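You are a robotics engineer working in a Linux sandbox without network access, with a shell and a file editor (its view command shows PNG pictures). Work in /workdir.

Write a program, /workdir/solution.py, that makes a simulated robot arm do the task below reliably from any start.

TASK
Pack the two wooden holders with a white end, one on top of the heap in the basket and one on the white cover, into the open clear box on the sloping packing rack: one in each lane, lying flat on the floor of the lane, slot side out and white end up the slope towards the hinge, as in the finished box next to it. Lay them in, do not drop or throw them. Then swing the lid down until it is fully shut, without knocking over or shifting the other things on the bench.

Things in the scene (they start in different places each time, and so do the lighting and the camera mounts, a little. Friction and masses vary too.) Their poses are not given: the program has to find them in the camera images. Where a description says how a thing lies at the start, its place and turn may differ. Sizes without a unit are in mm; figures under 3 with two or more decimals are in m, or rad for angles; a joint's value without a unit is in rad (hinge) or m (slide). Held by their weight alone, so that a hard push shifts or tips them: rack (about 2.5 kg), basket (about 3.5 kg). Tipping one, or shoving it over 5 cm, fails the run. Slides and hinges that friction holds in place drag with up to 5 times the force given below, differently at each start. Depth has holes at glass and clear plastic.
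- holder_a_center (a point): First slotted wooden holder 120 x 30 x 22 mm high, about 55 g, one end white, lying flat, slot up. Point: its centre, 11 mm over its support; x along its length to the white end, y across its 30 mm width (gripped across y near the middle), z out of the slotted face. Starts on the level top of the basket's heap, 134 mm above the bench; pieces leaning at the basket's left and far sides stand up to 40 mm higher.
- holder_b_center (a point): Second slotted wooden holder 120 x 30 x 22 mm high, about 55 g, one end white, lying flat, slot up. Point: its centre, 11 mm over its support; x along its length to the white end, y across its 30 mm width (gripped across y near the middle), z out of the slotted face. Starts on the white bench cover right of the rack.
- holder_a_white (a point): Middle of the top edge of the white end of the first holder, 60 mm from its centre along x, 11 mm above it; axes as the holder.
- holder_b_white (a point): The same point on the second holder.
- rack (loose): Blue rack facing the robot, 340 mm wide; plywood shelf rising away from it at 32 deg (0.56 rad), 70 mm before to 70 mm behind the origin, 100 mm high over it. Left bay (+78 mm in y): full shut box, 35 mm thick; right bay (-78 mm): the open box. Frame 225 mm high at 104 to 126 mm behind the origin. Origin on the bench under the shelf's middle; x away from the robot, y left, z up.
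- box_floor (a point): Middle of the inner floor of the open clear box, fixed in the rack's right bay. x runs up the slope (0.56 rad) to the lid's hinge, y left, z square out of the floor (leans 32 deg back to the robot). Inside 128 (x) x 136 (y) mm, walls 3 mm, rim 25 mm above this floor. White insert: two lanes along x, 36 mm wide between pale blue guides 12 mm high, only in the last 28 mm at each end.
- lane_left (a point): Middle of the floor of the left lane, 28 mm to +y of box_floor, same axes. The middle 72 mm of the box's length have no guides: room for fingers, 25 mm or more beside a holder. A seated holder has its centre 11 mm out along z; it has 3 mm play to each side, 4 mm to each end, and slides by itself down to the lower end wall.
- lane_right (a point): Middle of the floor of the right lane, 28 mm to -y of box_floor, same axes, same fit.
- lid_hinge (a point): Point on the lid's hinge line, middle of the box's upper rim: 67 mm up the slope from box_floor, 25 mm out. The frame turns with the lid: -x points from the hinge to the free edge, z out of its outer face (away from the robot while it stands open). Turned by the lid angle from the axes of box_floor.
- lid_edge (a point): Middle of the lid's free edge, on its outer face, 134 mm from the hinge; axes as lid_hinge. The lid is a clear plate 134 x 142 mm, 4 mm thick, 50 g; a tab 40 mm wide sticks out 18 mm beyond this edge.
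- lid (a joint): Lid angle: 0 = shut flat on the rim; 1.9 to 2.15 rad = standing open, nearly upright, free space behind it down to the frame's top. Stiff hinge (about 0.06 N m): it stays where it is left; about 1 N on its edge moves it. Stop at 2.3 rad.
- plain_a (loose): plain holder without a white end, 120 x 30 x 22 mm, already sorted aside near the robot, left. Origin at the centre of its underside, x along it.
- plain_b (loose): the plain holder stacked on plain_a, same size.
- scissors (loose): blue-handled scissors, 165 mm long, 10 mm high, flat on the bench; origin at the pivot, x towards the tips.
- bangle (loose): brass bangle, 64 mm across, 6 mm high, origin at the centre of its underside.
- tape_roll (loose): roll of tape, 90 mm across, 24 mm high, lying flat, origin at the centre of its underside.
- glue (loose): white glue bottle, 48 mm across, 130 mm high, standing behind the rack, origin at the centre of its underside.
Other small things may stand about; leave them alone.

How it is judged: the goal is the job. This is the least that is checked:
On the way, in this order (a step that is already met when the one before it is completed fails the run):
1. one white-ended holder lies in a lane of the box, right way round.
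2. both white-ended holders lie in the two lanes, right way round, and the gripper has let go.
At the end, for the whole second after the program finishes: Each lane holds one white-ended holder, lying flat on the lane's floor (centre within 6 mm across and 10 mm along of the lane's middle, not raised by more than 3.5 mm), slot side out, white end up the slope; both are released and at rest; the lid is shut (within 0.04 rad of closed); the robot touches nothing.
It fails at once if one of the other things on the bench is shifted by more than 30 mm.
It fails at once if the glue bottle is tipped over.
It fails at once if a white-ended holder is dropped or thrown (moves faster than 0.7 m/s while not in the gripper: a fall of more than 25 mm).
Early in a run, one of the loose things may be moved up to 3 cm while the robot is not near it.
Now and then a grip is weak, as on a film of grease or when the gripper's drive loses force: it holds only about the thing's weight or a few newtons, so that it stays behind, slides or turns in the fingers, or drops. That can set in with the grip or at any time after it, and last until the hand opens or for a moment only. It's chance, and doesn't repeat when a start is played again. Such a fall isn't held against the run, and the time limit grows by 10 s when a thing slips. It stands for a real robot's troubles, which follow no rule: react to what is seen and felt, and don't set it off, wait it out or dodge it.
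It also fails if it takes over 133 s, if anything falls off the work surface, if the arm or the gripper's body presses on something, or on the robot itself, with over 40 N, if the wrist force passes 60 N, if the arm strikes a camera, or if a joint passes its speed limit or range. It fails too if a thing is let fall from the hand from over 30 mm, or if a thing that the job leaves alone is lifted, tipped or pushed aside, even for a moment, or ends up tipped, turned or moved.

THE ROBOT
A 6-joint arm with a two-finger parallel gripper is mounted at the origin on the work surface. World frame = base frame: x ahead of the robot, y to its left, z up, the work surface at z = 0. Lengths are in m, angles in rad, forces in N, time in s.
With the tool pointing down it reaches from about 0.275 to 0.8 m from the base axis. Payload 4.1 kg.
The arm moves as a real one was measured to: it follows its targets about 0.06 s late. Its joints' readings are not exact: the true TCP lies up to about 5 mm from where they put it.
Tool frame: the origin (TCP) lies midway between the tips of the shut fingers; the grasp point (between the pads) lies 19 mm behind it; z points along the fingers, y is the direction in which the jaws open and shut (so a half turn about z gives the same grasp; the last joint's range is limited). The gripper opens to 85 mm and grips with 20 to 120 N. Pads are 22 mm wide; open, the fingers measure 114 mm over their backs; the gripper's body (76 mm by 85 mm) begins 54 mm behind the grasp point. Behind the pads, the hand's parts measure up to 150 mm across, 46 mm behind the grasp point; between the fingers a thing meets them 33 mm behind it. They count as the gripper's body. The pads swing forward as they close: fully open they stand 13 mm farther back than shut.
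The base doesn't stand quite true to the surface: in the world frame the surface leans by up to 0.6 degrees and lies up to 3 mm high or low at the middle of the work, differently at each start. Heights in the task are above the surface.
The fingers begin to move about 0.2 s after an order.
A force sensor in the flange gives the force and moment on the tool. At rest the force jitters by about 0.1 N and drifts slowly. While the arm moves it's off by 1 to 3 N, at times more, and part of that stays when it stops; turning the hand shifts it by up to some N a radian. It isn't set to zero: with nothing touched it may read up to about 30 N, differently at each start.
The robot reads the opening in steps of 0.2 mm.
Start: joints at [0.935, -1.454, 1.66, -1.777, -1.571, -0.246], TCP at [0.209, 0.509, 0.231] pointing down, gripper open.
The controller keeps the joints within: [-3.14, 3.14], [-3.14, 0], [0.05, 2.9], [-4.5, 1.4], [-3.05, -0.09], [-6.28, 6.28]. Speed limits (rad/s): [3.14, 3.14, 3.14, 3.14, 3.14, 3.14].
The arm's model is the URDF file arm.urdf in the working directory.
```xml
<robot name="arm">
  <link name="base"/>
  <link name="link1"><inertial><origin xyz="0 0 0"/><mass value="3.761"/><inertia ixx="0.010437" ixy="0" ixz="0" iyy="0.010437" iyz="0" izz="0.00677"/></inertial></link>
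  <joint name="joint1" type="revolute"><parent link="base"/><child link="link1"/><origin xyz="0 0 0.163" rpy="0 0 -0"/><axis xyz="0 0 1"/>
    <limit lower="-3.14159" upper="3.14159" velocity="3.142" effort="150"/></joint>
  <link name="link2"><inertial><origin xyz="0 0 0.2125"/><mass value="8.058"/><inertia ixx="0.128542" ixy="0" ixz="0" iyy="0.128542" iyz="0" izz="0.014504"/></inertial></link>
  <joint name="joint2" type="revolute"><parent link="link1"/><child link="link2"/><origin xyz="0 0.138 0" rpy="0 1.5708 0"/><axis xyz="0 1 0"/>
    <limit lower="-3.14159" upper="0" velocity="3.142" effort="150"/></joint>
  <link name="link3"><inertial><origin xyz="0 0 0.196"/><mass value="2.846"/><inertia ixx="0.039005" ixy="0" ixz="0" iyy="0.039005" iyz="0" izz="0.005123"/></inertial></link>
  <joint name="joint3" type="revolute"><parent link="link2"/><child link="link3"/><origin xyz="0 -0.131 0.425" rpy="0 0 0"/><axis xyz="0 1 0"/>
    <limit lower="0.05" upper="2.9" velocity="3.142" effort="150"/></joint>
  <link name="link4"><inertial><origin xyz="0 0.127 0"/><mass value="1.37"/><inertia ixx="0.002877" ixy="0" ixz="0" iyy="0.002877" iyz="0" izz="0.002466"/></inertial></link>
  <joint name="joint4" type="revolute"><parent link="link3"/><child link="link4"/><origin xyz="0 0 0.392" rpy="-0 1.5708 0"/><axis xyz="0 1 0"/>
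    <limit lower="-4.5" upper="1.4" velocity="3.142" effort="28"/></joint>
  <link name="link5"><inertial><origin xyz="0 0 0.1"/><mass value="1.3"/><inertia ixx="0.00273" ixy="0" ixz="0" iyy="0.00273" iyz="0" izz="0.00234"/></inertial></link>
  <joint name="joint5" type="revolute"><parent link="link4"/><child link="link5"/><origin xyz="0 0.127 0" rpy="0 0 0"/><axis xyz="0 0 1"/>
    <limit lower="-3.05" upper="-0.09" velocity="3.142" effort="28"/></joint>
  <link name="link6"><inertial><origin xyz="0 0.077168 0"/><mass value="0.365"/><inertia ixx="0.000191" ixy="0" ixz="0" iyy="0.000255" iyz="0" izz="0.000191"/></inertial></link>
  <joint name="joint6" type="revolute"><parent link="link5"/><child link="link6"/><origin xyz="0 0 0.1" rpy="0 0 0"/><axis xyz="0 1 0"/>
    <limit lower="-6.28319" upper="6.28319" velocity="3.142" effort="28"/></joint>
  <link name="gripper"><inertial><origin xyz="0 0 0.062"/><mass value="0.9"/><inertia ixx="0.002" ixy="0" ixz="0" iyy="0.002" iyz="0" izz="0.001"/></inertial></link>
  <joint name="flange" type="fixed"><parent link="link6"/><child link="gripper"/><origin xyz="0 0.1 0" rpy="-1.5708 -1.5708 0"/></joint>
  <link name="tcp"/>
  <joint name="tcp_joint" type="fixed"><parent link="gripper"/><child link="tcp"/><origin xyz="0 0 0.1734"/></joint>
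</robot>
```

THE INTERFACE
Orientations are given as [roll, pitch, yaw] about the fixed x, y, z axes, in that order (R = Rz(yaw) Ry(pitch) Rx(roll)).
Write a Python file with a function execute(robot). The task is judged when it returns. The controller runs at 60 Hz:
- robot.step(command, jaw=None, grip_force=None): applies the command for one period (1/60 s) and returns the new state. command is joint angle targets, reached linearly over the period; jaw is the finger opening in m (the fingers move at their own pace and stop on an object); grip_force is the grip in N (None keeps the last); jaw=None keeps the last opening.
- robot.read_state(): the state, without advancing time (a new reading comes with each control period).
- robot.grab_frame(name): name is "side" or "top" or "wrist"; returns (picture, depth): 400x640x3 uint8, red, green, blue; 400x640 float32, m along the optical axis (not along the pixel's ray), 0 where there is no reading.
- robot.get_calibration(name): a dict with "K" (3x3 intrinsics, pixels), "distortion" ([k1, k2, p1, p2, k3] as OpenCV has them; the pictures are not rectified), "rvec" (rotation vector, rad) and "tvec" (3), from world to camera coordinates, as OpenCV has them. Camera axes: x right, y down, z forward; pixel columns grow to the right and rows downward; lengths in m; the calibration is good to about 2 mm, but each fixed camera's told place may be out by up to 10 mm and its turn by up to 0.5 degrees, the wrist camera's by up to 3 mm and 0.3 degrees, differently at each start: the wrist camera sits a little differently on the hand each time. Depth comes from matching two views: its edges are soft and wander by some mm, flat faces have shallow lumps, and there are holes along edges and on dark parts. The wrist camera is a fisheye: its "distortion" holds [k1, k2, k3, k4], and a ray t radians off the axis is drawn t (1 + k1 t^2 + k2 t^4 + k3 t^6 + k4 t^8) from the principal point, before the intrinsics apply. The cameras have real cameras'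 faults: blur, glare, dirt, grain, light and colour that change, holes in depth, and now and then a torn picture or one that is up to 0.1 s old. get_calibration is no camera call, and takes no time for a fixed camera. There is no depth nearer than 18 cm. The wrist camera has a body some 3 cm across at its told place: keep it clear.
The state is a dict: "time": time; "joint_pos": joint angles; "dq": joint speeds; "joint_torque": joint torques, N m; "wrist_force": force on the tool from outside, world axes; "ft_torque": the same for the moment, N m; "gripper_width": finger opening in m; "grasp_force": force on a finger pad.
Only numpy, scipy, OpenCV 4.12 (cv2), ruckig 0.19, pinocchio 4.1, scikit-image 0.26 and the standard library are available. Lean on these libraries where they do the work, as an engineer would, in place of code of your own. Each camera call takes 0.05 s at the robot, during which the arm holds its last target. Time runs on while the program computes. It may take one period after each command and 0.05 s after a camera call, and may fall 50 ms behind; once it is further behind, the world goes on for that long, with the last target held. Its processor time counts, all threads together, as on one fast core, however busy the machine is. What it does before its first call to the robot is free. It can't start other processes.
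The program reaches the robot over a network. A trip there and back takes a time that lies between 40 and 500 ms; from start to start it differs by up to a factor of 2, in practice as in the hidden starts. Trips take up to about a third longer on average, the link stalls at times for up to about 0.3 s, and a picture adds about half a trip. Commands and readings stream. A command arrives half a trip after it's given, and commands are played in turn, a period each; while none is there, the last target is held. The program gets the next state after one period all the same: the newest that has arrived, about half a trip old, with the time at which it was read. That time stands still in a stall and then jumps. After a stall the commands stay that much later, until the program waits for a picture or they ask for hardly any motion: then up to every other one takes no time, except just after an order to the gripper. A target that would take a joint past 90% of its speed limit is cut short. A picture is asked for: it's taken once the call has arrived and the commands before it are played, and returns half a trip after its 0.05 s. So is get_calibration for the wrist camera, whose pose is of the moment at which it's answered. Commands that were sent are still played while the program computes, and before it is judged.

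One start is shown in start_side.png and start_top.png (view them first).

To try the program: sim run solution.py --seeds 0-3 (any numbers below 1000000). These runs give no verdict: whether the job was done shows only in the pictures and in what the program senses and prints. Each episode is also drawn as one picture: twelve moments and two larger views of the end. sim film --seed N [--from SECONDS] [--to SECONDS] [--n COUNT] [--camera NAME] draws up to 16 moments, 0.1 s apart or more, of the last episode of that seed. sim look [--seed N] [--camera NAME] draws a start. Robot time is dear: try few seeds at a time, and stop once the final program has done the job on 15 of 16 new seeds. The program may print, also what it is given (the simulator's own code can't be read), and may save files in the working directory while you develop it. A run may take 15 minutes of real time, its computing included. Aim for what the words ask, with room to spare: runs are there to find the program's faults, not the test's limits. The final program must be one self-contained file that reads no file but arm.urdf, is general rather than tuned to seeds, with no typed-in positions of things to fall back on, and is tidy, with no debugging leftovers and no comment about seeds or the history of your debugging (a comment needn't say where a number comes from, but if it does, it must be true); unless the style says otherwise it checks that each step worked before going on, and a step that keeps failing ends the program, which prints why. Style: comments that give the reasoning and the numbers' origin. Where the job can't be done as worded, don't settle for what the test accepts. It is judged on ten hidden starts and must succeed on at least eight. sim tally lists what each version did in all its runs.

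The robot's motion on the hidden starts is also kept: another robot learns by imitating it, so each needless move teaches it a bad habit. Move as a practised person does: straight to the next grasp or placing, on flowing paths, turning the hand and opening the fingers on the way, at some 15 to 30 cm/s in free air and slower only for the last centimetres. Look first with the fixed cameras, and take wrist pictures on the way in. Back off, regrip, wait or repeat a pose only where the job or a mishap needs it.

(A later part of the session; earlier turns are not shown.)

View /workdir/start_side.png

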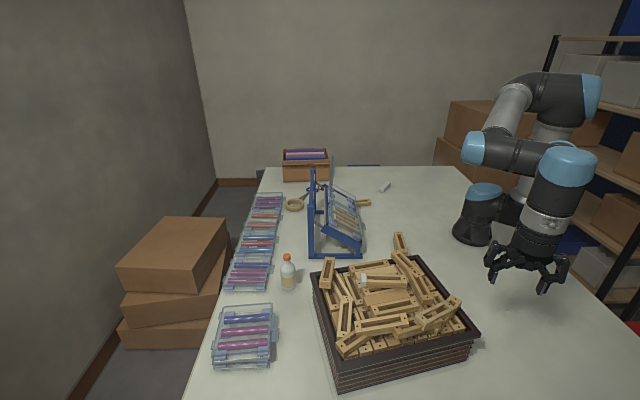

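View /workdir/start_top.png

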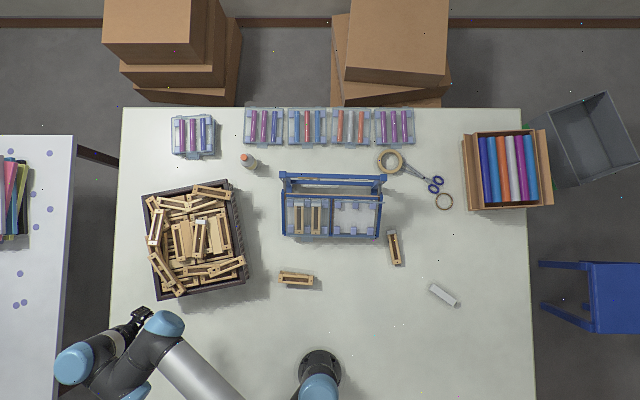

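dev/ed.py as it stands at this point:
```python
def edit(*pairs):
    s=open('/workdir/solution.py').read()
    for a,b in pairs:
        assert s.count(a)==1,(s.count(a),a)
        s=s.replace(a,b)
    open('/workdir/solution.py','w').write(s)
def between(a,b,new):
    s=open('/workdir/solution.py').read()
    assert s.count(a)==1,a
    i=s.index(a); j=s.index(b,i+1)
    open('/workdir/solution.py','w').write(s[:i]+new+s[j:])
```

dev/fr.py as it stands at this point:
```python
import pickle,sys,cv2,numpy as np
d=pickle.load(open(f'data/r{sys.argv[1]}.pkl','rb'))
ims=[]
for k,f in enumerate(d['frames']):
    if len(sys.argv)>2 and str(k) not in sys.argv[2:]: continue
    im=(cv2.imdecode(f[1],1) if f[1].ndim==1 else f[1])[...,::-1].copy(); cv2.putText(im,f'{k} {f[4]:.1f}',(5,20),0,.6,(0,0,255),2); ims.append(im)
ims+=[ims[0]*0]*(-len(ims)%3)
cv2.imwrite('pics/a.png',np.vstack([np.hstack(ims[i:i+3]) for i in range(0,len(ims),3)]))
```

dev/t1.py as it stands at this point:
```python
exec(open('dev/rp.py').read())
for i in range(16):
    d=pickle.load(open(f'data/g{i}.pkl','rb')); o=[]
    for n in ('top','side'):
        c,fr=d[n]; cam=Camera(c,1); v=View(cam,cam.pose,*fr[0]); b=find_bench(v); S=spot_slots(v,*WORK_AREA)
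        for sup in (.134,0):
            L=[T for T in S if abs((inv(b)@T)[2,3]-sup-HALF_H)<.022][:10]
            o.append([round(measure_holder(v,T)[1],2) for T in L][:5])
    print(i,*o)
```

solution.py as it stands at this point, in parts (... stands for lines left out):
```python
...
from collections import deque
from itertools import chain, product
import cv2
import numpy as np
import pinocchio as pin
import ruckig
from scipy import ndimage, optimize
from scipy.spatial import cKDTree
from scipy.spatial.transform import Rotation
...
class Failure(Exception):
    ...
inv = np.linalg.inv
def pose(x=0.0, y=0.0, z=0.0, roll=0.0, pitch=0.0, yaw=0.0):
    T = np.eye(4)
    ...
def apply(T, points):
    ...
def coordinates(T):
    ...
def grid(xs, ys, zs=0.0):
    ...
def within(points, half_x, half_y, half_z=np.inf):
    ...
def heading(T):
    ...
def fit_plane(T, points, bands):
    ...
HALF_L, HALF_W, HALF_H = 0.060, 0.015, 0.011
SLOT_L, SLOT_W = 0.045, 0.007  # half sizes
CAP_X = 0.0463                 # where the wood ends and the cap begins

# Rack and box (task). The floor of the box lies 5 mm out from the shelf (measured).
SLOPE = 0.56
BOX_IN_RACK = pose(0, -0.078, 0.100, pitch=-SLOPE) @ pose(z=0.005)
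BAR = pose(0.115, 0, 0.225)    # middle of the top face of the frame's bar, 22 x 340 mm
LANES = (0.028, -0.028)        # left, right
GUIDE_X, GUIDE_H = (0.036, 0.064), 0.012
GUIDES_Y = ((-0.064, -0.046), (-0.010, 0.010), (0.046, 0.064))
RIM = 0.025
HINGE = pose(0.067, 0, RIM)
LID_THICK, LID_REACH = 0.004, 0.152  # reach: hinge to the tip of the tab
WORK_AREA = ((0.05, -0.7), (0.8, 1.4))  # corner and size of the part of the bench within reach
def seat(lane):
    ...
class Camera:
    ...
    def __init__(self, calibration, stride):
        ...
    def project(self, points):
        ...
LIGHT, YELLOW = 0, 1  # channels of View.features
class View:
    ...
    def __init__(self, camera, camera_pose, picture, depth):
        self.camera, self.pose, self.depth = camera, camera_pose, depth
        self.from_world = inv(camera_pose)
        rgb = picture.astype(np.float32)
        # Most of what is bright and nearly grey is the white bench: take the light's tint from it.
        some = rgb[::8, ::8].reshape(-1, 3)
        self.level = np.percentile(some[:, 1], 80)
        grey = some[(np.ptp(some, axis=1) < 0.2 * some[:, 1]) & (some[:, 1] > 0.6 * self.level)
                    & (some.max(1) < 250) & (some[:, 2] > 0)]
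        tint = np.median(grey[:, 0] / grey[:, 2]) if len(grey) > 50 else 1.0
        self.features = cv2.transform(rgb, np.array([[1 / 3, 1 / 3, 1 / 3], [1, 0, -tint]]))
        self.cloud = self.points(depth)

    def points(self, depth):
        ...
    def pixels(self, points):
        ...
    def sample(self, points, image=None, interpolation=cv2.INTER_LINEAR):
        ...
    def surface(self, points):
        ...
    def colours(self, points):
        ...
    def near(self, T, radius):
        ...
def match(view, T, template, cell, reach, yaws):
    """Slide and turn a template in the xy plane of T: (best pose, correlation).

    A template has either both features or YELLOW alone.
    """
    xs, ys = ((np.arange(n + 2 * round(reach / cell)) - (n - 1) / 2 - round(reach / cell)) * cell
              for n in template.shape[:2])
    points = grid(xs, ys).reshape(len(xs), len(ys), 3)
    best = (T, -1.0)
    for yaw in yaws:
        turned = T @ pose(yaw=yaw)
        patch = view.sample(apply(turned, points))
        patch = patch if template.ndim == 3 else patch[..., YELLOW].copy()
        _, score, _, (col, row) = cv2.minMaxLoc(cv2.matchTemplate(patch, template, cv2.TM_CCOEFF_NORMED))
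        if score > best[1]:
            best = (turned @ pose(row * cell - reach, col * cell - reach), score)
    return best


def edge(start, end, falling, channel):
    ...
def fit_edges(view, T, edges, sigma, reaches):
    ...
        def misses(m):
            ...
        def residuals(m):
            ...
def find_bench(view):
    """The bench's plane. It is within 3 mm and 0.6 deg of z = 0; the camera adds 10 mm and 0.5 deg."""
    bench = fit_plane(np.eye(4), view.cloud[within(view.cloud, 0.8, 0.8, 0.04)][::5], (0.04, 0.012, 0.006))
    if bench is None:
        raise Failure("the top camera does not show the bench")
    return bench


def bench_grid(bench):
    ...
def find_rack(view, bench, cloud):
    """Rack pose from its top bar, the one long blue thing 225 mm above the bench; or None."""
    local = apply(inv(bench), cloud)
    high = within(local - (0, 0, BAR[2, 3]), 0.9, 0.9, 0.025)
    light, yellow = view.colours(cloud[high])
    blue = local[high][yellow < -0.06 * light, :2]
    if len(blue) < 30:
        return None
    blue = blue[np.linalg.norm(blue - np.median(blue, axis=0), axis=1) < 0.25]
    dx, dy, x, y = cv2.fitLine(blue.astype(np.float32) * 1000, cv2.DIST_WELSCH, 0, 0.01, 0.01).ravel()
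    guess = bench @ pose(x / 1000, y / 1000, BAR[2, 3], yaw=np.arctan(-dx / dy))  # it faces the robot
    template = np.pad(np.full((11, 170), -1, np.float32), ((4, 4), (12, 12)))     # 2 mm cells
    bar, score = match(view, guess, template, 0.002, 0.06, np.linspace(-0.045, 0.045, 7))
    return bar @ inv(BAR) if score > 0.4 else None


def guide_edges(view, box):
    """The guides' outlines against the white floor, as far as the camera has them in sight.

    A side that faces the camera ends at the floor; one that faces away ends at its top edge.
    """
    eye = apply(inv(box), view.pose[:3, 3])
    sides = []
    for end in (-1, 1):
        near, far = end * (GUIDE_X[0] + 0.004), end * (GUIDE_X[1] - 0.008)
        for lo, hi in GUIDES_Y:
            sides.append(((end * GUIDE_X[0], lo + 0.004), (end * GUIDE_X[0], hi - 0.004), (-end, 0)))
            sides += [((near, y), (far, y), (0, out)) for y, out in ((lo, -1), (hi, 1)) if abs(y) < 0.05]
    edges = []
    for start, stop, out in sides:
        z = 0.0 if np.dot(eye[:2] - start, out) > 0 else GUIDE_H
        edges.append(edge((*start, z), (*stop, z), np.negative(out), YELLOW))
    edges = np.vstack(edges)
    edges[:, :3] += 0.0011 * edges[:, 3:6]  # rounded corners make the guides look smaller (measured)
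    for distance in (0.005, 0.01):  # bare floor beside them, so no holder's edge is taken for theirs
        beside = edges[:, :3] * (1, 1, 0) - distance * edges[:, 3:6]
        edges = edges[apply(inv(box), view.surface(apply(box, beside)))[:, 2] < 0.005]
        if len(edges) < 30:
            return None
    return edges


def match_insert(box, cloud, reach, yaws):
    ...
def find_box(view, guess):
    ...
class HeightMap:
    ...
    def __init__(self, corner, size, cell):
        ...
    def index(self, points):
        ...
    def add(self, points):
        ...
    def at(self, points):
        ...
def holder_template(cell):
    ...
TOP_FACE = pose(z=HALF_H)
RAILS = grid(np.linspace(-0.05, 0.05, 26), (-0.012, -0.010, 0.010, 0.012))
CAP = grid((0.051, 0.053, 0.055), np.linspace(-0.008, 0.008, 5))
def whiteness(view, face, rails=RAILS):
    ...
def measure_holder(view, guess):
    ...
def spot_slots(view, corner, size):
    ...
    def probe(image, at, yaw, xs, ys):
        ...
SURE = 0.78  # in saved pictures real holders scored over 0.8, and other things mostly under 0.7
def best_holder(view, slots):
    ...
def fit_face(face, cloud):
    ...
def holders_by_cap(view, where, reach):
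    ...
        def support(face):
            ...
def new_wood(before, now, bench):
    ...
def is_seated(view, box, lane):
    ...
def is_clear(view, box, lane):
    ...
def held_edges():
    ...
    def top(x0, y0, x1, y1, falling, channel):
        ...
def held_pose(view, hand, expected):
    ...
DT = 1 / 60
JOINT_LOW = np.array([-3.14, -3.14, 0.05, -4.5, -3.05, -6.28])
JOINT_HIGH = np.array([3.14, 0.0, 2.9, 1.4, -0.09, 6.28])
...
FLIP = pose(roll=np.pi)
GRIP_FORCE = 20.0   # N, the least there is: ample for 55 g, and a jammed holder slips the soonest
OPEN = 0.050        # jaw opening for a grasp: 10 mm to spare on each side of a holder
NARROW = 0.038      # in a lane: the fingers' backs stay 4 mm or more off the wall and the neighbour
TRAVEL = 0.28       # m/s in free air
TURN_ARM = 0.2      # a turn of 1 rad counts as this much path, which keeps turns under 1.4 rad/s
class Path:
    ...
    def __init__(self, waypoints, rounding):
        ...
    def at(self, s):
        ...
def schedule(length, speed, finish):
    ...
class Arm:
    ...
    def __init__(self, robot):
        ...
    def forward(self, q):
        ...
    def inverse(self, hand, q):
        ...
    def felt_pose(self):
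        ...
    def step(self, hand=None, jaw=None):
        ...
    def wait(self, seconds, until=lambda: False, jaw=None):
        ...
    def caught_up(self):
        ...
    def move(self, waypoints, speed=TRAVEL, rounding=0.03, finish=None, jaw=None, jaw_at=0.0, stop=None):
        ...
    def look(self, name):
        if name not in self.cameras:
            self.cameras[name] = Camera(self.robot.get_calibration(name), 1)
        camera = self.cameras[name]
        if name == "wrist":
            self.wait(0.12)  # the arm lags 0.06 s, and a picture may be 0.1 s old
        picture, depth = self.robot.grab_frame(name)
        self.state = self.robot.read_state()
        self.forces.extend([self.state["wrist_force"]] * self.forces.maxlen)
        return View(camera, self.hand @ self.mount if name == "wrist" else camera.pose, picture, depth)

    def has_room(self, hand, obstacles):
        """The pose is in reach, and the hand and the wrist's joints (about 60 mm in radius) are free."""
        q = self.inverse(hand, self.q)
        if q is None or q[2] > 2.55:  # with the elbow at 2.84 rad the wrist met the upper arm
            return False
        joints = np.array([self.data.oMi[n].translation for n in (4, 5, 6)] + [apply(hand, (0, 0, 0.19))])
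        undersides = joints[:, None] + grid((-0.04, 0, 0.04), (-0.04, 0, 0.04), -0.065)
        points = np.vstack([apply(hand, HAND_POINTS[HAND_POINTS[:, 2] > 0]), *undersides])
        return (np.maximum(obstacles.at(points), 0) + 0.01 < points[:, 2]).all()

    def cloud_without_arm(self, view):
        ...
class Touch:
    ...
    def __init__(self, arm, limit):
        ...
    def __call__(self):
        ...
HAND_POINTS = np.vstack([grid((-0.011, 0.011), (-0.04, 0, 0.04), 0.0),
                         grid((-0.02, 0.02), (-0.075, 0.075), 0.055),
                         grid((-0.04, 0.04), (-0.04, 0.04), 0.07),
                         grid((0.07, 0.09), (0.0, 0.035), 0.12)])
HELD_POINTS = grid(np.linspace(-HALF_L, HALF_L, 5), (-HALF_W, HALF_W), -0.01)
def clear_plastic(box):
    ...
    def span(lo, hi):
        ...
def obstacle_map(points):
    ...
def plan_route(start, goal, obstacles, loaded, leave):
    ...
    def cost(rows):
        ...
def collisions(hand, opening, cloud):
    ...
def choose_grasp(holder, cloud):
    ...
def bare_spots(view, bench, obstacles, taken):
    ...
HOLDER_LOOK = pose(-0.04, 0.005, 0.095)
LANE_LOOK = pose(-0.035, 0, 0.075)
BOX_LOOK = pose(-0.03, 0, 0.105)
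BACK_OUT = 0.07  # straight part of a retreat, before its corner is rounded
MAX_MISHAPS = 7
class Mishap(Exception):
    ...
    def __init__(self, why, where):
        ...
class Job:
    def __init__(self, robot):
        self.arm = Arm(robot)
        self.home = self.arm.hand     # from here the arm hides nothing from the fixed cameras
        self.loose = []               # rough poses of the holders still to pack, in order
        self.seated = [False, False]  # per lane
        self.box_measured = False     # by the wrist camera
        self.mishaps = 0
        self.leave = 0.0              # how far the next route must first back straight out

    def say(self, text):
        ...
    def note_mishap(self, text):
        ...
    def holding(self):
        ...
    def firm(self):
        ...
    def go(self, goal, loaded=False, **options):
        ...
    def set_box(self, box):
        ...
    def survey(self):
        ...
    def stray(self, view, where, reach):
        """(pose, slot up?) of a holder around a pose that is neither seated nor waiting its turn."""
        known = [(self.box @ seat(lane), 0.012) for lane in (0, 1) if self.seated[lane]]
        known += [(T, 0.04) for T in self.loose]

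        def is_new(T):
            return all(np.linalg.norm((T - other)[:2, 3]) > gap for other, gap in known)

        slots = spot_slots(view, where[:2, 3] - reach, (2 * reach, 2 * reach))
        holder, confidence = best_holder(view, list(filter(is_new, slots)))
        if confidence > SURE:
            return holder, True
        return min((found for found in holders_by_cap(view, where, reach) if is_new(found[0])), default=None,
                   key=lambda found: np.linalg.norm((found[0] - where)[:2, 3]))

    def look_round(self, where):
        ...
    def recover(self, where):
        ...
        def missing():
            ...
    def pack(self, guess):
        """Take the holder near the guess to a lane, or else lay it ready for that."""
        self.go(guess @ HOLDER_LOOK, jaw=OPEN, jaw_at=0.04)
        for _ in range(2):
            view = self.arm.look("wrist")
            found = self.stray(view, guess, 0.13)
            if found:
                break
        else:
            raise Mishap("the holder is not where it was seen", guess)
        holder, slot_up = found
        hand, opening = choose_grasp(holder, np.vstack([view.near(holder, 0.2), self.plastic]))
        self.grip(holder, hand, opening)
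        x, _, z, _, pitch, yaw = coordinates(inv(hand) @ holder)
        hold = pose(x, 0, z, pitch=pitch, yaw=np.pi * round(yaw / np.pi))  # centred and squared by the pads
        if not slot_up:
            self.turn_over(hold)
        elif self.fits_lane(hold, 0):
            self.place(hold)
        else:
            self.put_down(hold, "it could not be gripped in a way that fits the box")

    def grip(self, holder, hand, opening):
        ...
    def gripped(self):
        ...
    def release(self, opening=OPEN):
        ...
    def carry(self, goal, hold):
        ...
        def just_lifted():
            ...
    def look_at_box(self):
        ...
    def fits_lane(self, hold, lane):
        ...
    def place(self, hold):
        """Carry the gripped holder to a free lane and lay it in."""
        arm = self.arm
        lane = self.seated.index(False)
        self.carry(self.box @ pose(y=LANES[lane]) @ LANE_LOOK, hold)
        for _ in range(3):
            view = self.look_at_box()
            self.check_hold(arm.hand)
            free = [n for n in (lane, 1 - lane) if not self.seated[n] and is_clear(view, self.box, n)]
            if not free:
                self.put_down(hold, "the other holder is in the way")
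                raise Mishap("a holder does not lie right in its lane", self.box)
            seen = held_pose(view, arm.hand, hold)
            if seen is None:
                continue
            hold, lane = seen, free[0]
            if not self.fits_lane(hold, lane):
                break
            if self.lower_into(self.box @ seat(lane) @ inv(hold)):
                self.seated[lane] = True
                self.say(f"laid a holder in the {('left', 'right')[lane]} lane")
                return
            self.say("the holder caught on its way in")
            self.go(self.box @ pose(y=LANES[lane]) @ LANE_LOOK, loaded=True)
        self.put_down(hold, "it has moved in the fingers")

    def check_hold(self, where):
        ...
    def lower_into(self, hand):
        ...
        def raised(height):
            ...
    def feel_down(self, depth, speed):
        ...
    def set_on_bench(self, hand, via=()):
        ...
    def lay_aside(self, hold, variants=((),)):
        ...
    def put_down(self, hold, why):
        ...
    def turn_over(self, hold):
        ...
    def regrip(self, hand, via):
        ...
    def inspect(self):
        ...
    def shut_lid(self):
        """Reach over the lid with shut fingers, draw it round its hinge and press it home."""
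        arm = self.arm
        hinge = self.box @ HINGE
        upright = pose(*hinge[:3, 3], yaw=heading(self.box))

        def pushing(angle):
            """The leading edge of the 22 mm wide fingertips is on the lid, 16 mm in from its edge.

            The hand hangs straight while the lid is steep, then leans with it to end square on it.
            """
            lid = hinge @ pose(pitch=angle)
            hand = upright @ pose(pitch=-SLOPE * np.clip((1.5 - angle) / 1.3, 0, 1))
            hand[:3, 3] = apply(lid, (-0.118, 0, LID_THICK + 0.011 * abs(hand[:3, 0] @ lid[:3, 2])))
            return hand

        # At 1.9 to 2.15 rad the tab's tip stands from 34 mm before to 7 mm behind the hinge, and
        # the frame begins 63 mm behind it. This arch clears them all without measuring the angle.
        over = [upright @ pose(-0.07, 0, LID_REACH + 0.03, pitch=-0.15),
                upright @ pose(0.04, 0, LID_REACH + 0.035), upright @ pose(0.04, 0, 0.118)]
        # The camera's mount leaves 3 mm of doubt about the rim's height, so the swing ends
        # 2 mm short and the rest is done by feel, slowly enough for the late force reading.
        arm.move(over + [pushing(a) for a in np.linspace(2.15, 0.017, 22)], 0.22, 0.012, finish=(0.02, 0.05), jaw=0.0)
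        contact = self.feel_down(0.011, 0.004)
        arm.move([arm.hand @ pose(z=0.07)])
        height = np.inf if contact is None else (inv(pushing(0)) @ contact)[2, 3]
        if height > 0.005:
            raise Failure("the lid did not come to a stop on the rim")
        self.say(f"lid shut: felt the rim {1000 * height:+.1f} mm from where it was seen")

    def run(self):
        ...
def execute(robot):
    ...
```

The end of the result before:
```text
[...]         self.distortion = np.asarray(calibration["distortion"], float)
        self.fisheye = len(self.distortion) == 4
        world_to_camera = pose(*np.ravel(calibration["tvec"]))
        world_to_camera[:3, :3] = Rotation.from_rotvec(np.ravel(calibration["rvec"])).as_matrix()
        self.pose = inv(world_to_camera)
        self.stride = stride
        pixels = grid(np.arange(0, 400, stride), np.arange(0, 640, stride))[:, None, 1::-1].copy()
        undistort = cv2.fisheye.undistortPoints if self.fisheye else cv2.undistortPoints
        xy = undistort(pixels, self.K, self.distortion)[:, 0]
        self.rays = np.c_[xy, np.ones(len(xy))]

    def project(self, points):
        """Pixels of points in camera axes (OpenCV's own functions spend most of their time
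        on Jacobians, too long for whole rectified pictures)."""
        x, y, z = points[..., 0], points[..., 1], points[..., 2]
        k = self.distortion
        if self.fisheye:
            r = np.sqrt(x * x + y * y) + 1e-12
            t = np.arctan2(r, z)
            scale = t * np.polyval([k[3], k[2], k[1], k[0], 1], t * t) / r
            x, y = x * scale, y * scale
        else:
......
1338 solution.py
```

```bash
cd /workdir; cat > dev/t13.py <<'E'
exec(open('dev/rp.py').read())
ims=[]
for r in (17,23,8,28,22,15):
    d,V=load(r); v=V[0]; b=find_bench(v); rack=find_rack(v,b,v.cloud[v.cloud[:,0]>.4])
    P=apply(rack@BAR,grid(np.arange(.07,-.09,-.001),np.arange(.24,-.24,-.001))).reshape(160,480,3)
    im=v.sample(P,v.im)[...,::-1]; y=np.clip(128+2*v.sample(P)[...,1],0,255).astype(np.uint8)
    ims.append(np.hstack([im,cv2.cvtColor(y,8)]))
cv2.imwrite('pics/a.png',np.vstack(ims))
E
python3 dev/t13.py
```

View /workdir/pics/a.png

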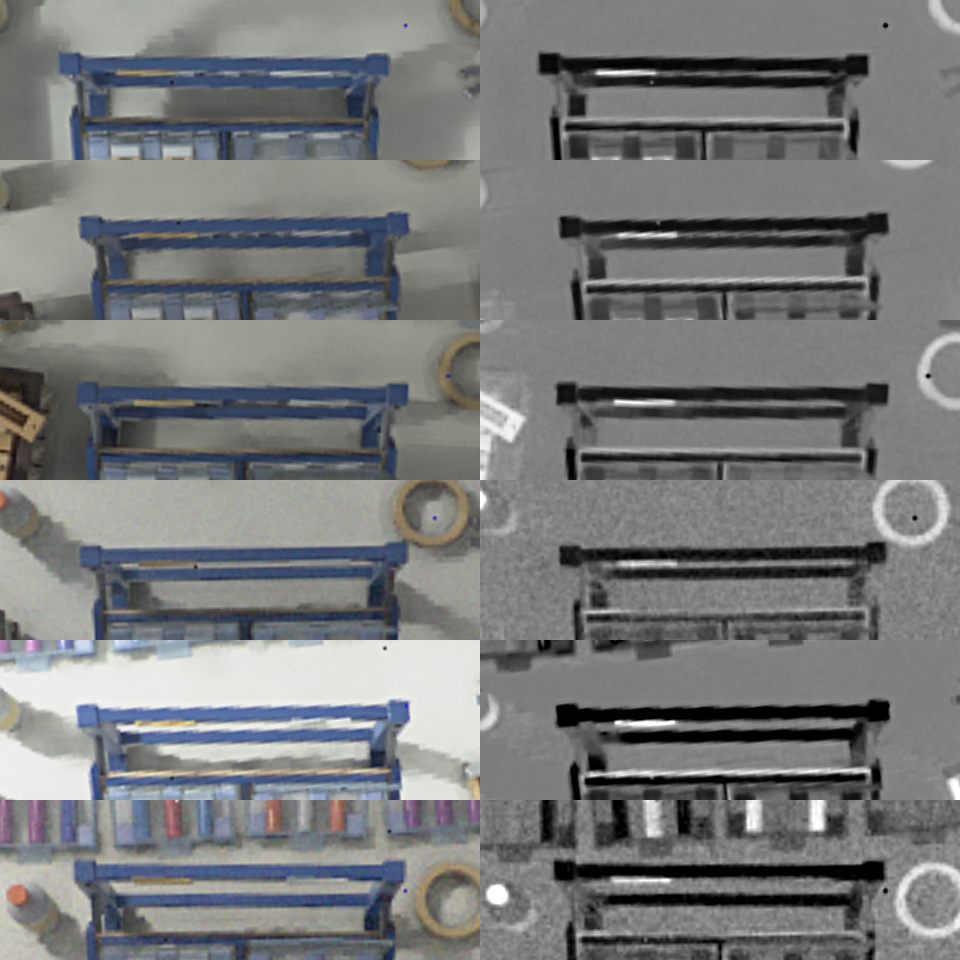

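```bash
cd /workdir; python3 - <<'E'
import sys; sys.path.insert(0,'dev')
from ed import *
between('''    blue = blue[np.linalg.norm(blue - np.median''','def guide_edges','''    dx, dy, x, y = cv2.fitLine(blue.astype(np.float32) * 1000, cv2.DIST_WELSCH, 0, 0.01, 0.01).ravel()
    line = pose(x / 1000, y / 1000, yaw=np.arctan(-dx / dy))  # the rack faces the robot
    local = apply(inv(line), np.c_[blue, np.zeros(len(blue))])
    along = local[within(local, 0.02, 0.25), 1]
    if len(along) < 30:
        return None
    ends = np.percentile(along, (1, 99))
    if not 0.27 < np.ptp(ends) < 0.37:  # 340 mm, less what the holes in the depth take
        return None
    return bench @ line @ pose(-BAR_X, ends.mean())


''')
edit(("BAR = pose(0.115, 0, 0.225)    # middle of the top face of the frame's bar, 22 x 340 mm","BAR_X, BAR_Z = 0.115, 0.225    # middle of the top of the frame's bar"),
("within(local - (0, 0, BAR[2, 3]), 0.9, 0.9, 0.025)","within(local - (0, 0, BAR_Z), 0.9, 0.9, 0.025)"),
('''    """Slide and turn a template in the xy plane of T: (best pose, correlation).

    A template has either both features or YELLOW alone.
    """''','''    """Slide and turn a template of the features in the xy plane of T: (best pose, correlation)."""'''),
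("        patch = patch if template.ndim == 3 else patch[..., YELLOW].copy()\n",""),
('''        self.camera, self.pose, self.depth = camera, camera_pose, depth
        self.from_world = inv(camera_pose)
''','''        self.camera, self.depth = camera, depth
        self.place(camera_pose)
'''),
('''        self.cloud = self.points(depth)

''','''
    def place(self, camera_pose):
        self.pose, self.from_world = camera_pose, inv(camera_pose)
        self.cloud = self.points(self.depth)

'''),
('''        return View(camera, self.hand @ self.mount if name == "wrist" else camera.pose, picture, depth)
''','''        if name == "wrist":
            return View(camera, self.hand @ self.mount, picture, depth)
        # A fixed camera can put the bench 2 cm high or low, though it lies within 3 mm of z = 0.
        view = View(camera, camera.pose, picture, depth)
        middle = np.add(WORK_AREA[0], np.divide(WORK_AREA[1], 2))
        view.place(pose(z=-apply(find_bench(view), (*middle, 0))[2]) @ camera.pose)
        return view
'''),
('''        raise Failure("the top camera does not show the bench")''','''        raise Failure("the camera does not show the bench")'''),
('''    """The bench's plane. It is within 3 mm and 0.6 deg of z = 0; the camera adds 10 mm and 0.5 deg."""''','''    """The bench's plane: the large flat thing near z = 0."""'''),
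("self.wait(0.12)","self.wait(0.15)"),
("  # with the elbow at 2.84 rad the wrist met the upper arm","  # at about 2.8 rad of elbow the wrist meets the upper arm (measured)"),
('''            The hand hangs straight while the lid is steep, then leans with it to end square on it.
''','''            The hand leans back a little while the lid is steep, which adds 4 cm to the arm's
            reach, and then more with the lid, to end square on it.
'''),
("pose(pitch=-SLOPE * np.clip((1.5 - angle) / 1.3, 0, 1))","pose(pitch=-np.interp(angle, (0.2, 1.3), (SLOPE, lean)))"),
("        upright = pose(*hinge[:3, 3], yaw=heading(self.box))\n","        upright, lean = pose(*hinge[:3, 3], yaw=heading(self.box)), 0.15\n"),
('''        over = [upright @ pose(-0.07, 0, LID_REACH + 0.03, pitch=-0.15),
                upright @ pose(0.04, 0, LID_REACH + 0.035), upright @ pose(0.04, 0, 0.118)]''',
'''        over = [upright @ pose(-0.07, 0, LID_REACH + 0.03, pitch=-2 * lean),
                upright @ pose(0.04, 0, LID_REACH + 0.035, pitch=-lean), upright @ pose(0.042, 0, 0.118, pitch=-lean)]'''),
('''        return min((found for found in holders_by_cap(view, where, reach) if is_new(found[0])), default=None,
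                   key=lambda found: np.linalg.norm((found[0] - where)[:2, 3]))''',
'''        found = [f for f in holders_by_cap(view, where, reach) if is_new(f[0])]
        if found:
            return min(found, key=lambda f: np.linalg.norm((f[0] - where)[:2, 3]))
        return (holder, True) if confidence > SURE - 0.1 else None  # glare, or a finger in front'''),
('''        self.grip(holder, hand, opening)
''','''        self.grip(holder, hand @ pose(y=-self.side_error), opening)
'''),
('''            hold, lane = seen, free[0]
''','''            hold, lane, self.side_error = seen, free[0], seen[1, 3]
'''),
("        self.mishaps = 0\n","        self.side_error = 0.0         # how far left of the pads' middle the wrist camera puts things\n        self.mishaps = 0\n"),
)
E
cat > dev/t12b.py <<'E'
exec(open('dev/rp.py').read())
class Fake:
    def __init__(s,d,f): s.d=d; s.f=f
    def read_state(s): return dict(joint_pos=s.d['q0'],wrist_force=np.zeros(3),time=0)
    def get_calibration(s,n): return s.d['cal'][n]
    def grab_frame(s,n): return s.f[n]
for r in range(6,36):
    d,V=load(r); j=Job(Fake(d,dict(top=(V[0].im,V[0].depth)))); j.survey()
    box=[x[2][0] for x in d['dbg'] if x[1]=='find_box' and x[2][0]]
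    if box: print(r,np.subtract(box[0],fmt(j.box)).round(1)[[0,1,2,5]],end=' | ')
print()
for i in range(16):
    g=pickle.load(open(f'data/g{i}.pkl','rb')); d=dict(q0=g['state']['joint_pos'],cal=dict(top=g['top'][0],side=g['side'][0],wrist=g.get('wristcal') or g['wrist'][0]))
    j=Job(Fake(d,{n:g[n][1][0] for n in ('top','side')})); j.survey(); print(i,fmt(j.box)[:3],[fmt(T)[:3] for T in j.loose])
E
python3 dev/t12b.py; sed -n '/^class Job/,$p' solution.py
```

```text
6 [0.7 1.6 1.9 0.5] | 7 [-24.   10.7   3.9  -0.2] | 8 [15.3  5.7  2.4  0.3] | 9 [-19.1  -3.7   6.8  -0.7] | 10 [ 15.8 -24.4  -0.4   0.5] | 11 [ 2.3 -2.9  4.5  1.1] | 13 [19.1 -1.6  5.3  0.3] | 14 [-14.1 -27.7   2.7  -0.5] | 15 [ 3.4 36.7  5.7  0.2] | 16 [-7.1 -9.6  5.3  0.9] | 17 [ 10.9 -10.2   7.1   0.1] | 18 [19.1 -1.6  5.3  0.3] | 19 [-1.4 -8.2  2.2 -1.3] | 20 [-14.1 -27.7   2.7  -0.5] | 21 [-7.  -9.6  5.5  0.7] | 22 [-4.5 -8.   5.   1.3] | 23 [-9.8 -8.6  2.2 -1.4] | 24 [ -6.1 -14.1   6.2   1.3] | 25 [-8.9 11.4  1.7  0.7] | 26 [-19.1  -5.5   4.6   0.1] | 27 [-1.8  4.   7.1  1.3] | 28 [ 7.3  0.5  4.2 -0.3] | 29 [33.1 -9.6  5.6 -1.5] | 30 [  7.9 -13.4   4.    0.1] | 31 [-19.3  -3.2   2.    0.2] | 32 [-13.  -16.    6.6  -0.1] | 33 [-1.7  4.   7.1  1.3] | 34 [33.  -9.6  5.6 -1.4] | 35 [27.2 -2.4  5.5 -0.3] | 
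0 [560.6, -44.3, 103.8] [[478.2, 438.1, 147.7], [477.3, -330.6, 8.0]]
1 [551.0, -81.4, 102.6] [[446.2, 381.3, 143.8], [488.2, -343.7, 5.4]]
2 [601.9, -92.4, 103.1] [[543.2, 303.5, 141.1], [470.1, -307.5, 2.2]]
3 [576.6, -100.6, 105.8] [[543.2, 358.1, 144.3], [438.0, -367.2, 6.6]]
4 [606.8, -102.0, 104.4] [[459.6, 329.1, 144.5], [503.8, -333.7, 2.5]]
5 [588.8, 0.5, 104.2] [[391.2, 433.8, 149.1], [437.1, -274.8, 9.2]]
6 [626.7, -143.1, 104.0] [[498.1, 372.0, 142.9], [369.5, -289.7, 7.8]]
7 [548.5, -97.4, 104.1] [[493.2, 325.6, 141.7], [449.3, -371.2, 7.1]]
8 [540.6, -134.7, 104.2] [[478.1, 302.1, 142.4], [413.8, -303.7, 4.0]]
9 [576.4, -25.0, 103.6] [[555.0, 417.3, 139.1], [482.4, -412.9, 10.3]]
10 [567.9, -41.9, 102.8] [[478.1, 382.0, 147.1], [411.2, -381.2, 2.2]]
11 [612.1, -36.0, 106.0] [[513.1, 385.8, 143.1], [415.2, -393.6, 8.3]]
12 [557.1, -130.6, 104.7] [[464.8, 438.6, 142.7], [523.1, -355.5, 7.0]]
13 [573.6, -66.4, 104.0] [[507.0, 386.9, 147.0], [430.3, -305.0, 8.0]]
14 [559.7, -100.7, 105.3] [[518.1, 377.9, 142.1], [383.8, -411.2, 11.6]]
15 [561.7, -105.4, 103.0] [[540.7, 391.0, 147.5], [526.2, -321.2, 2.1]]
class Job:
    def __init__(self, robot):
        self.arm = Arm(robot)
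        self.home = self.arm.hand     # from here the arm hides nothing from the fixed cameras
        self.loose = []               # rough poses of the holders still to pack, in order
        self.seated = [False, False]  # per lane
        self.box_measured = False     # by the wrist camera
        self.side_error = 0.0         # how far left of the pads' middle the wrist camera puts things
        self.mishaps = 0
        self.leave = 0.0              # how far the next route must first back straight out

    def say(self, text):
        print(f"{self.arm.state['time']:5.1f} s  {text}")

    def note_mishap(self, text):
        self.say(text)
        self.mishaps += 1
        if self.mishaps > MAX_MISHAPS:
            raise Failure(f"too many mishaps; the last: {text}")

    def holding(self):
        return self.arm.state["gripper_width"] > 0.018  # less than a holder's smallest side

    def firm(self):
        return self.arm.state["grasp_force"] > 0.4 * GRIP_FORCE

    def go(self, goal, loaded=False, **options):
        """Travel through free air."""
        route = plan_route(self.arm.hand, goal, self.obstacles, loaded, self.leave)
        self.leave = 0.0
        return self.arm.move(route, **options)

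    def set_box(self, box):
        self.box, self.plastic = box, clear_plastic(box)
        self.obstacles = obstacle_map(np.vstack([self.clutter, self.plastic]))

    def survey(self):
        """Find the rack and both holders with the fixed cameras."""
        supports = (0.134, 0.0)  # the heap's top (task), next to which the hand starts, and the bench
        rack, found = None, [(None, 0.0)] * 2
        for name in ("top", "side", "top"):  # the later ones only after glare or a torn picture
            view = self.arm.look(name)
            bench = find_bench(view)
            if name == "top" and rack is None:
                self.top, self.bench, self.clutter = view, bench, self.arm.cloud_without_arm(view)
                rack = find_rack(view, bench, self.clutter)
            slots = spot_slots(view, *WORK_AREA)
            for n, support in enumerate(supports):
                if found[n][1] <= SURE:
                    level = [T for T in slots if abs((inv(bench) @ T)[2, 3] - support - HALF_H) < 0.022]
                    found[n] = max(found[n], best_holder(view, level), key=lambda f: f[1])
            if rack is not None and min(confidence for _, confidence in found) > SURE:
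                break
        self.loose = [T for T, _ in found]  # a doubtful one will do: the wrist camera checks it
        if rack is None or any(T is None for T in self.loose):
            raise Failure("the fixed cameras do not show " + ("the rack" if rack is None else "both holders"))
        self.set_box(rack @ BOX_IN_RACK)

    def stray(self, view, where, reach):
        """(pose, slot up?) of a holder around a pose that is neither seated nor waiting its turn."""
        known = [(self.box @ seat(lane), 0.012) for lane in (0, 1) if self.seated[lane]]
        known += [(T, 0.04) for T in self.loose]

        def is_new(T):
            return all(np.linalg.norm((T - other)[:2, 3]) > gap for other, gap in known)

        slots = spot_slots(view, where[:2, 3] - reach, (2 * reach, 2 * reach))
        holder, confidence = best_holder(view, list(filter(is_new, slots)))
        if confidence > SURE:
            return holder, True
        found = [f for f in holders_by_cap(view, where, reach) if is_new(f[0])]
        if found:
            return min(found, key=lambda f: np.linalg.norm((f[0] - where)[:2, 3]))
        return (holder, True) if confidence > SURE - 0.1 else None  # glare, or a finger in front

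    def look_round(self, where):
        """Look for a stray holder from high enough over a place to see some 20 cm round it."""
        xy = where[:2, 3] - (0.09, 0)  # the camera is 71 mm ahead of the hand
        xy *= max(1, 0.3 / np.linalg.norm(xy))
        self.go(pose(*xy, max(self.obstacles.at(xy) + 0.1, 0.2)), jaw=OPEN, jaw_at=0.04)
        return self.stray(self.arm.look("wrist"), where, 0.3)

    def recover(self, where):
        """Account for both holders again: look in the box, round the place, then from the top."""
        def missing():
            return sum(self.seated) + len(self.loose) < 2

        found = None
        if missing() and within(apply(inv(self.box), where[:3, 3]), 0.08, 0.08, 0.06):
            view = self.inspect()
            found = missing() and self.stray(view, self.box, 0.15)
        if not missing():
            return
        found = found or self.look_round(where)
        if not found:
            self.go(self.home)
            where = new_wood(self.top, self.arm.look("top"), self.bench)
            found = where is not None and self.look_round(where)
        if not found:
            raise Failure("a holder is lost: no camera shows it")
        self.loose.insert(0, found[0])

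    def pack(self, guess):
        """Take the holder near the guess to a lane, or else lay it ready for that."""
        self.go(guess @ HOLDER_LOOK, jaw=OPEN, jaw_at=0.04)
        for _ in range(2):
            view = self.arm.look("wrist")
            found = self.stray(view, guess, 0.13)
            if found:
                break
        else:
            raise Mishap("the holder is not where it was seen", guess)
        holder, slot_up = found
        hand, opening = choose_grasp(holder, np.vstack([view.near(holder, 0.2), self.plastic]))
        self.grip(holder, hand @ pose(y=-self.side_error), opening)
        x, _, z, _, pitch, yaw = coordinates(inv(hand) @ holder)
        hold = pose(x, 0, z, pitch=pitch, yaw=np.pi * round(yaw / np.pi))  # centred and squared by the pads
        if not slot_up:
            self.turn_over(hold)
        elif self.fits_lane(hold, 0):
            self.place(hold)
        else:
            self.put_down(hold, "it could not be gripped in a way that fits the box")

    def grip(self, holder, hand, opening):
        """Come down along the fingers to a hand pose and close them on the holder."""
        arm = self.arm
        arm.step(jaw=opening)
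        touch = Touch(arm, 12.0)
        # The fingers start 0.2 s after their order, so it goes out just before the hand is there.
        arm.move([hand @ pose(z=0.06), hand], 0.2, 0.01, finish=(0.012, 0.06), jaw=0.0, jaw_at=-0.001, stop=touch)
        self.leave = BACK_OUT
        if touch.where is not None or not self.gripped():
            self.release(opening)
            self.loose.insert(0, holder)
            raise Mishap("the grip did not take hold" if touch.where is None else "the fingers met something", holder)

    def gripped(self):
        """Wait for the closing fingers; True once they press on something of a holder's size."""
        arm = self.arm
        arm.wait(1.5, lambda: self.firm() or arm.state["gripper_width"] < 2 * HALF_W + 0.001)
        # A wedged holder may be gripped askew, up to its 37 mm diagonal, and square up as it lifts.
        return arm.wait(0.3, self.firm) and self.holding() and arm.state["gripper_width"] < 0.037

    def release(self, opening=OPEN):
        self.arm.wait(0.2 + 0.1, jaw=opening)  # the fingers' delay, and their travel at 0.14 m/s (measured)
        self.leave = BACK_OUT

    def carry(self, goal, hold):
        """Take the holder to a hand pose. If the grip gives way as it lifts, leave it where it lay."""
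        arm = self.arm
        start, lifting = arm.hand, self.leave > 0

        def just_lifted():
            return lifting and np.linalg.norm((arm.hand - start)[:3, 3]) < BACK_OUT

        if self.go(goal, loaded=True, stop=lambda: not self.holding() or just_lifted() and not self.firm()):
            return
        lost_at = arm.felt_pose()
        if np.linalg.norm((lost_at - start)[:3, 3]) > BACK_OUT:
            raise Mishap("the holder slipped from the fingers", lost_at)
        arm.wait(0.8, arm.caught_up)
        if self.holding():
            arm.move([start], 0.05, stop=Touch(arm, 8.0))
            self.release()
        self.leave = 0.04
        self.loose.insert(0, start @ hold)
        raise Mishap("the grip was too weak to lift the holder", start)

    def look_at_box(self):
        """Measure the box anew and see which lanes are done."""
        for _ in range(3):
            view = self.arm.look("wrist")
            box = find_box(view, self.box)
            if box is not None:
                self.set_box(box)
                self.box_measured = True
            if self.box_measured:  # if a stray holder hides the guides, the last measurement stands
                self.seated = [is_seated(view, self.box, lane) for lane in (0, 1)]
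                return view
        raise Failure("the wrist camera does not show the box")

    def fits_lane(self, hold, lane):
        """So held, the holder can be seated with the fingers off guides and floor, the hand off the lid."""
        x, _, z, _, pitch, yaw = coordinates(seat(lane) @ inv(hold))
        return (abs(yaw) < 0.1 and abs(pitch) < 0.3 and abs(x) < GUIDE_X[0] - 0.014 and z > 0.011 * abs(pitch)
                and not collisions(self.box @ seat(lane) @ inv(hold), NARROW, self.plastic))

    def place(self, hold):
        """Carry the gripped holder to a free lane and lay it in."""
        arm = self.arm
        lane = self.seated.index(False)
        self.carry(self.box @ pose(y=LANES[lane]) @ LANE_LOOK, hold)
        for _ in range(3):
            view = self.look_at_box()
            self.check_hold(arm.hand)
            free = [n for n in (lane, 1 - lane) if not self.seated[n] and is_clear(view, self.box, n)]
            if not free:
                self.put_down(hold, "the other holder is in the way")
                raise Mishap("a holder does not lie right in its lane", self.box)
            seen = held_pose(view, arm.hand, hold)
            if seen is None:
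                continue
            hold, lane, self.side_error = seen, free[0], seen[1, 3]
            if not self.fits_lane(hold, lane):
                break
            if self.lower_into(self.box @ seat(lane) @ inv(hold)):
                self.seated[lane] = True
                self.say(f"laid a holder in the {('left', 'right')[lane]} lane")
                return
            self.say("the holder caught on its way in")
            self.go(self.box @ pose(y=LANES[lane]) @ LANE_LOOK, loaded=True)
        self.put_down(hold, "it has moved in the fingers")

    def check_hold(self, where):
        if not self.holding():
            raise Mishap("the holder slipped from the fingers", where)

    def lower_into(self, hand):
        """Lower the holder square to the box's floor and let go; False if it caught on something.

        The force reading comes some 0.4 s late and contact builds about 7 N per mm (measured),
        so the camera, not the force, says where the floor is. The force only guards the move.
        """
        arm = self.arm
        touch = Touch(arm, 8.0)

        def raised(height):
            return self.box @ pose(z=height) @ inv(self.box) @ hand

        steady = arm.move([raised(0.05), hand], 0.15, 0.007, finish=(RIM + 0.003, 0.04),
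                          stop=lambda: touch() or not self.firm())
        if not steady and touch.where is None and self.holding():
            # The grip has faltered, so the holder may hang lower than it was seen to: end by feel.
            left = (inv(self.box) @ arm.hand)[2, 3] - (inv(self.box) @ hand)[2, 3]
            arm.move([raised(h) for h in (0.05, 0.02) if h < left] + [hand], 0.08, 0.007, finish=(0.009, 0.006),
                     stop=lambda: touch() or not self.holding())
        if touch.where is None:
            arm.wait(0.8, lambda: touch() or arm.caught_up())
        self.leave = BACK_OUT
        self.check_hold(self.box)
        if touch.where is not None and (inv(hand) @ touch.where)[2, 3] > 0.004:
            return False
        self.release(NARROW)
        return True

    def feel_down(self, depth, speed):
        """Creep straight down until something is felt; returns the hand pose at which it was, or None.

        Straight down presses what is touched on the bench, rather than pushing it away.
        """
        arm = self.arm
        touch = Touch(arm, 6.0)
        arm.wait(0.8, lambda: touch() or arm.caught_up())
        if touch.where is None:
            touch = Touch(arm, 4.0)  # at rest the sensor is steadier; the lid's hinge takes up to 2.5 N
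            arm.move([pose(z=-depth) @ arm.hand], speed, stop=touch)
            arm.wait(0.6, touch)
        return touch.where

    def set_on_bench(self, hand, via=()):
        """Bring the holder down on the bench, which it should meet near this hand pose, and let go."""
        arm = self.arm
        # If it has turned in the fingers, the bench turns it level again with little force.
        arm.move([*via, pose(z=0.04) @ hand, pose(z=0.005) @ hand], 0.2, 0.012, finish=(0.015, 0.03))
        self.check_hold(hand)
        contact = self.feel_down(0.008, 0.0025)  # the bench builds 20 N per mm (measured)
        if contact is not None:
            arm.move([contact], 0.03)
        self.release()

    def lay_aside(self, hold, variants=((),)):
        """Lay the held holder on the nearest bare bench with room for the hand.

        Each variant is a list of further hand poses, relative to the place, and one of them must
        have room too. Returns the place (on the bench, x along the holder) and that variant.
        """
        arm = self.arm
        hold = hold @ pose(yaw=np.pi * (hold[0, 0] < 0))  # either end may lead
        laying = pose(z=HALF_H) @ inv(hold)
        spots = bare_spots(self.top, self.bench, self.obstacles, self.loose)
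        spots = spots[np.argsort(np.linalg.norm(spots - arm.hand[:3, 3], axis=1))]
        for spot, yaw, variant in product(spots, np.pi / 8 * np.array([0, 1, -1, 2, -2, 3, -3, 4, -4]), variants):
            place = pose(*spot, yaw=yaw)
            if all(arm.has_room(place @ T, self.obstacles) for T in (*variant, laying)):
                break
        else:
            raise Failure("there is no room on the bench to put a holder down")
        self.carry(pose(z=0.09) @ place @ laying, hold)
        place[2, 3] -= (inv(find_bench(arm.look("wrist"))) @ place)[2, 3]
        self.set_on_bench(place @ laying)
        return place, variant

    def put_down(self, hold, why):
        """Lay the holder aside, to be gripped afresh."""
        self.note_mishap(f"putting the holder down: {why}")
        place, _ = self.lay_aside(hold)
        self.loose.insert(0, place @ pose(z=HALF_H, yaw=np.pi * (hold[0, 0] < 0)))

    def turn_over(self, hold):
        """Bring a holder that fell on its side or its back slot up again.

        Rolling it would put a finger under it. But a hand that leans 45 deg and swings over to
        the other side turns it a quarter about the jaws' axis: once to stand it on end, and once,
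        gripped from the slot's side, to lay it down. One that lay on its side is also given a
        quarter turn about the vertical as it is stood up, to bring its slot into that swing.
        """
        arm = self.arm
        on_side = arm.state["gripper_width"] < HALF_H + HALF_W
        self.note_mishap(f"turning over a holder that lies on its {'side' if on_side else 'back'}")
        # Grips are 30 mm from the upper end, which then clears the palm, and 13 mm from the lower
        # face, so that the leaning fingertips stay 5 mm off the bench.
        lying = {side: pose(0.03 * side, 0, 0.013, pitch=side * np.pi / 4) for side in (-1, 1)}
        standing = {side: pose(0.002 * side, 0, HALF_L + 0.03, pitch=side * np.pi / 4) for side in (-1, 1)}
        variants = [(pose(yaw=turn) @ standing[1], *lying.values(), *standing.values())
                    for turn in ((np.pi / 2, -np.pi / 2) if on_side else (0,))]
        place, (stand, *_) = self.lay_aside(hold @ pose(z=2 * (HALF_H - HALF_W) * on_side), variants)

        self.regrip(place @ lying[-1], [arm.hand @ pose(z=0.05)])
        self.set_on_bench(place @ stand, [pose(z=0.09) @ arm.hand])
        arm.move([arm.hand @ pose(z=0.08), place @ standing[1] @ pose(z=0.09)], 0.2, 0.015)
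        view = arm.look("wrist")
        local = apply(inv(place), view.cloud)
        front = local[within(local - (0, 0, 0.085), 0.04, 0.04, 0.03)]  # upper half of the face in view
        if len(front) < 100:
            raise Mishap("the holder did not stay on its end", place)
        upright = place @ pose(np.percentile(front[:, 0], 80) - HALF_H, np.percentile(front[:, 1], (5, 95)).mean())
        facing = upright @ pose(z=HALF_L, pitch=np.pi / 2)
        slot_seen = max(measure_holder(view, facing @ pose(yaw=turn))[1] for turn in (0, np.pi)) > 0.65
        side = 1 if slot_seen else -1

        self.regrip(upright @ standing[side], [] if slot_seen else [upright @ pose(z=0.19)])
        self.set_on_bench(place @ lying[-side], [pose(z=0.02) @ arm.hand])
        self.loose.insert(0, place @ TOP_FACE)

    def regrip(self, hand, via):
        """Grip a holder that is about to be swung round, and feel that it lifts before it is."""
        arm = self.arm
        arm.move([*via, hand @ pose(z=0.06), hand], 0.2, 0.01, finish=(0.012, 0.06))
        for _ in range(3):
            arm.step(jaw=0.0)
            if self.gripped():
                arm.move([pose(z=0.006) @ hand])
                arm.wait(0.8, arm.caught_up)
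                if self.firm():
                    return
                arm.move([hand])
            self.release()
            arm.wait(0.8, lambda: arm.state["gripper_width"] > OPEN - 0.005)
        raise Mishap("the grip did not take hold", hand)

    def inspect(self):
        """Back out to where both lanes are in sight, on the way up to the lid, and check them."""
        self.go(self.box @ BOX_LOOK, rounding=0.015)
        return self.look_at_box()

    def shut_lid(self):
        """Reach over the lid with shut fingers, draw it round its hinge and press it home."""
        arm = self.arm
        hinge = self.box @ HINGE
        upright, lean = pose(*hinge[:3, 3], yaw=heading(self.box)), 0.15

        def pushing(angle):
            """The leading edge of the 22 mm wide fingertips is on the lid, 16 mm in from its edge.

            The hand leans back a little while the lid is steep, which adds 4 cm to the arm's
            reach, and then more with the lid, to end square on it.
            """
            lid = hinge @ pose(pitch=angle)
            hand = upright @ pose(pitch=-np.interp(angle, (0.2, 1.3), (SLOPE, lean)))
            hand[:3, 3] = apply(lid, (-0.118, 0, LID_THICK + 0.011 * abs(hand[:3, 0] @ lid[:3, 2])))
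            return hand

        # At 1.9 to 2.15 rad the tab's tip stands from 34 mm before to 7 mm behind the hinge, and
        # the frame begins 63 mm behind it. This arch clears them all without measuring the angle.
        over = [upright @ pose(-0.07, 0, LID_REACH + 0.03, pitch=-2 * lean),
                upright @ pose(0.04, 0, LID_REACH + 0.035, pitch=-lean), upright @ pose(0.042, 0, 0.118, pitch=-lean)]
        # The camera's mount leaves 3 mm of doubt about the rim's height, so the swing ends
        # 2 mm short and the rest is done by feel, slowly enough for the late force reading.
        arm.move(over + [pushing(a) for a in np.linspace(2.15, 0.017, 22)], 0.22, 0.012, finish=(0.02, 0.05), jaw=0.0)
        contact = self.feel_down(0.011, 0.004)
        arm.move([arm.hand @ pose(z=0.07)])
        height = np.inf if contact is None else (inv(pushing(0)) @ contact)[2, 3]
        if height > 0.005:
            raise Failure("the lid did not come to a stop on the rim")
        self.say(f"lid shut: felt the rim {1000 * height:+.1f} mm from where it was seen")

    def run(self):
        self.survey()
        while True:
            try:
                while self.loose:
                    self.pack(self.loose.pop(0))
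                self.inspect()
                if all(self.seated):
                    break
                raise Mishap("a holder does not lie right in its lane", self.box)
            except Mishap as mishap:
                self.note_mishap(str(mishap))
                self.recover(mishap.where)
        self.shut_lid()


def execute(robot):
    try:
        Job(robot).run()
    except Failure as failure:
        print("Stopped:", failure)
```

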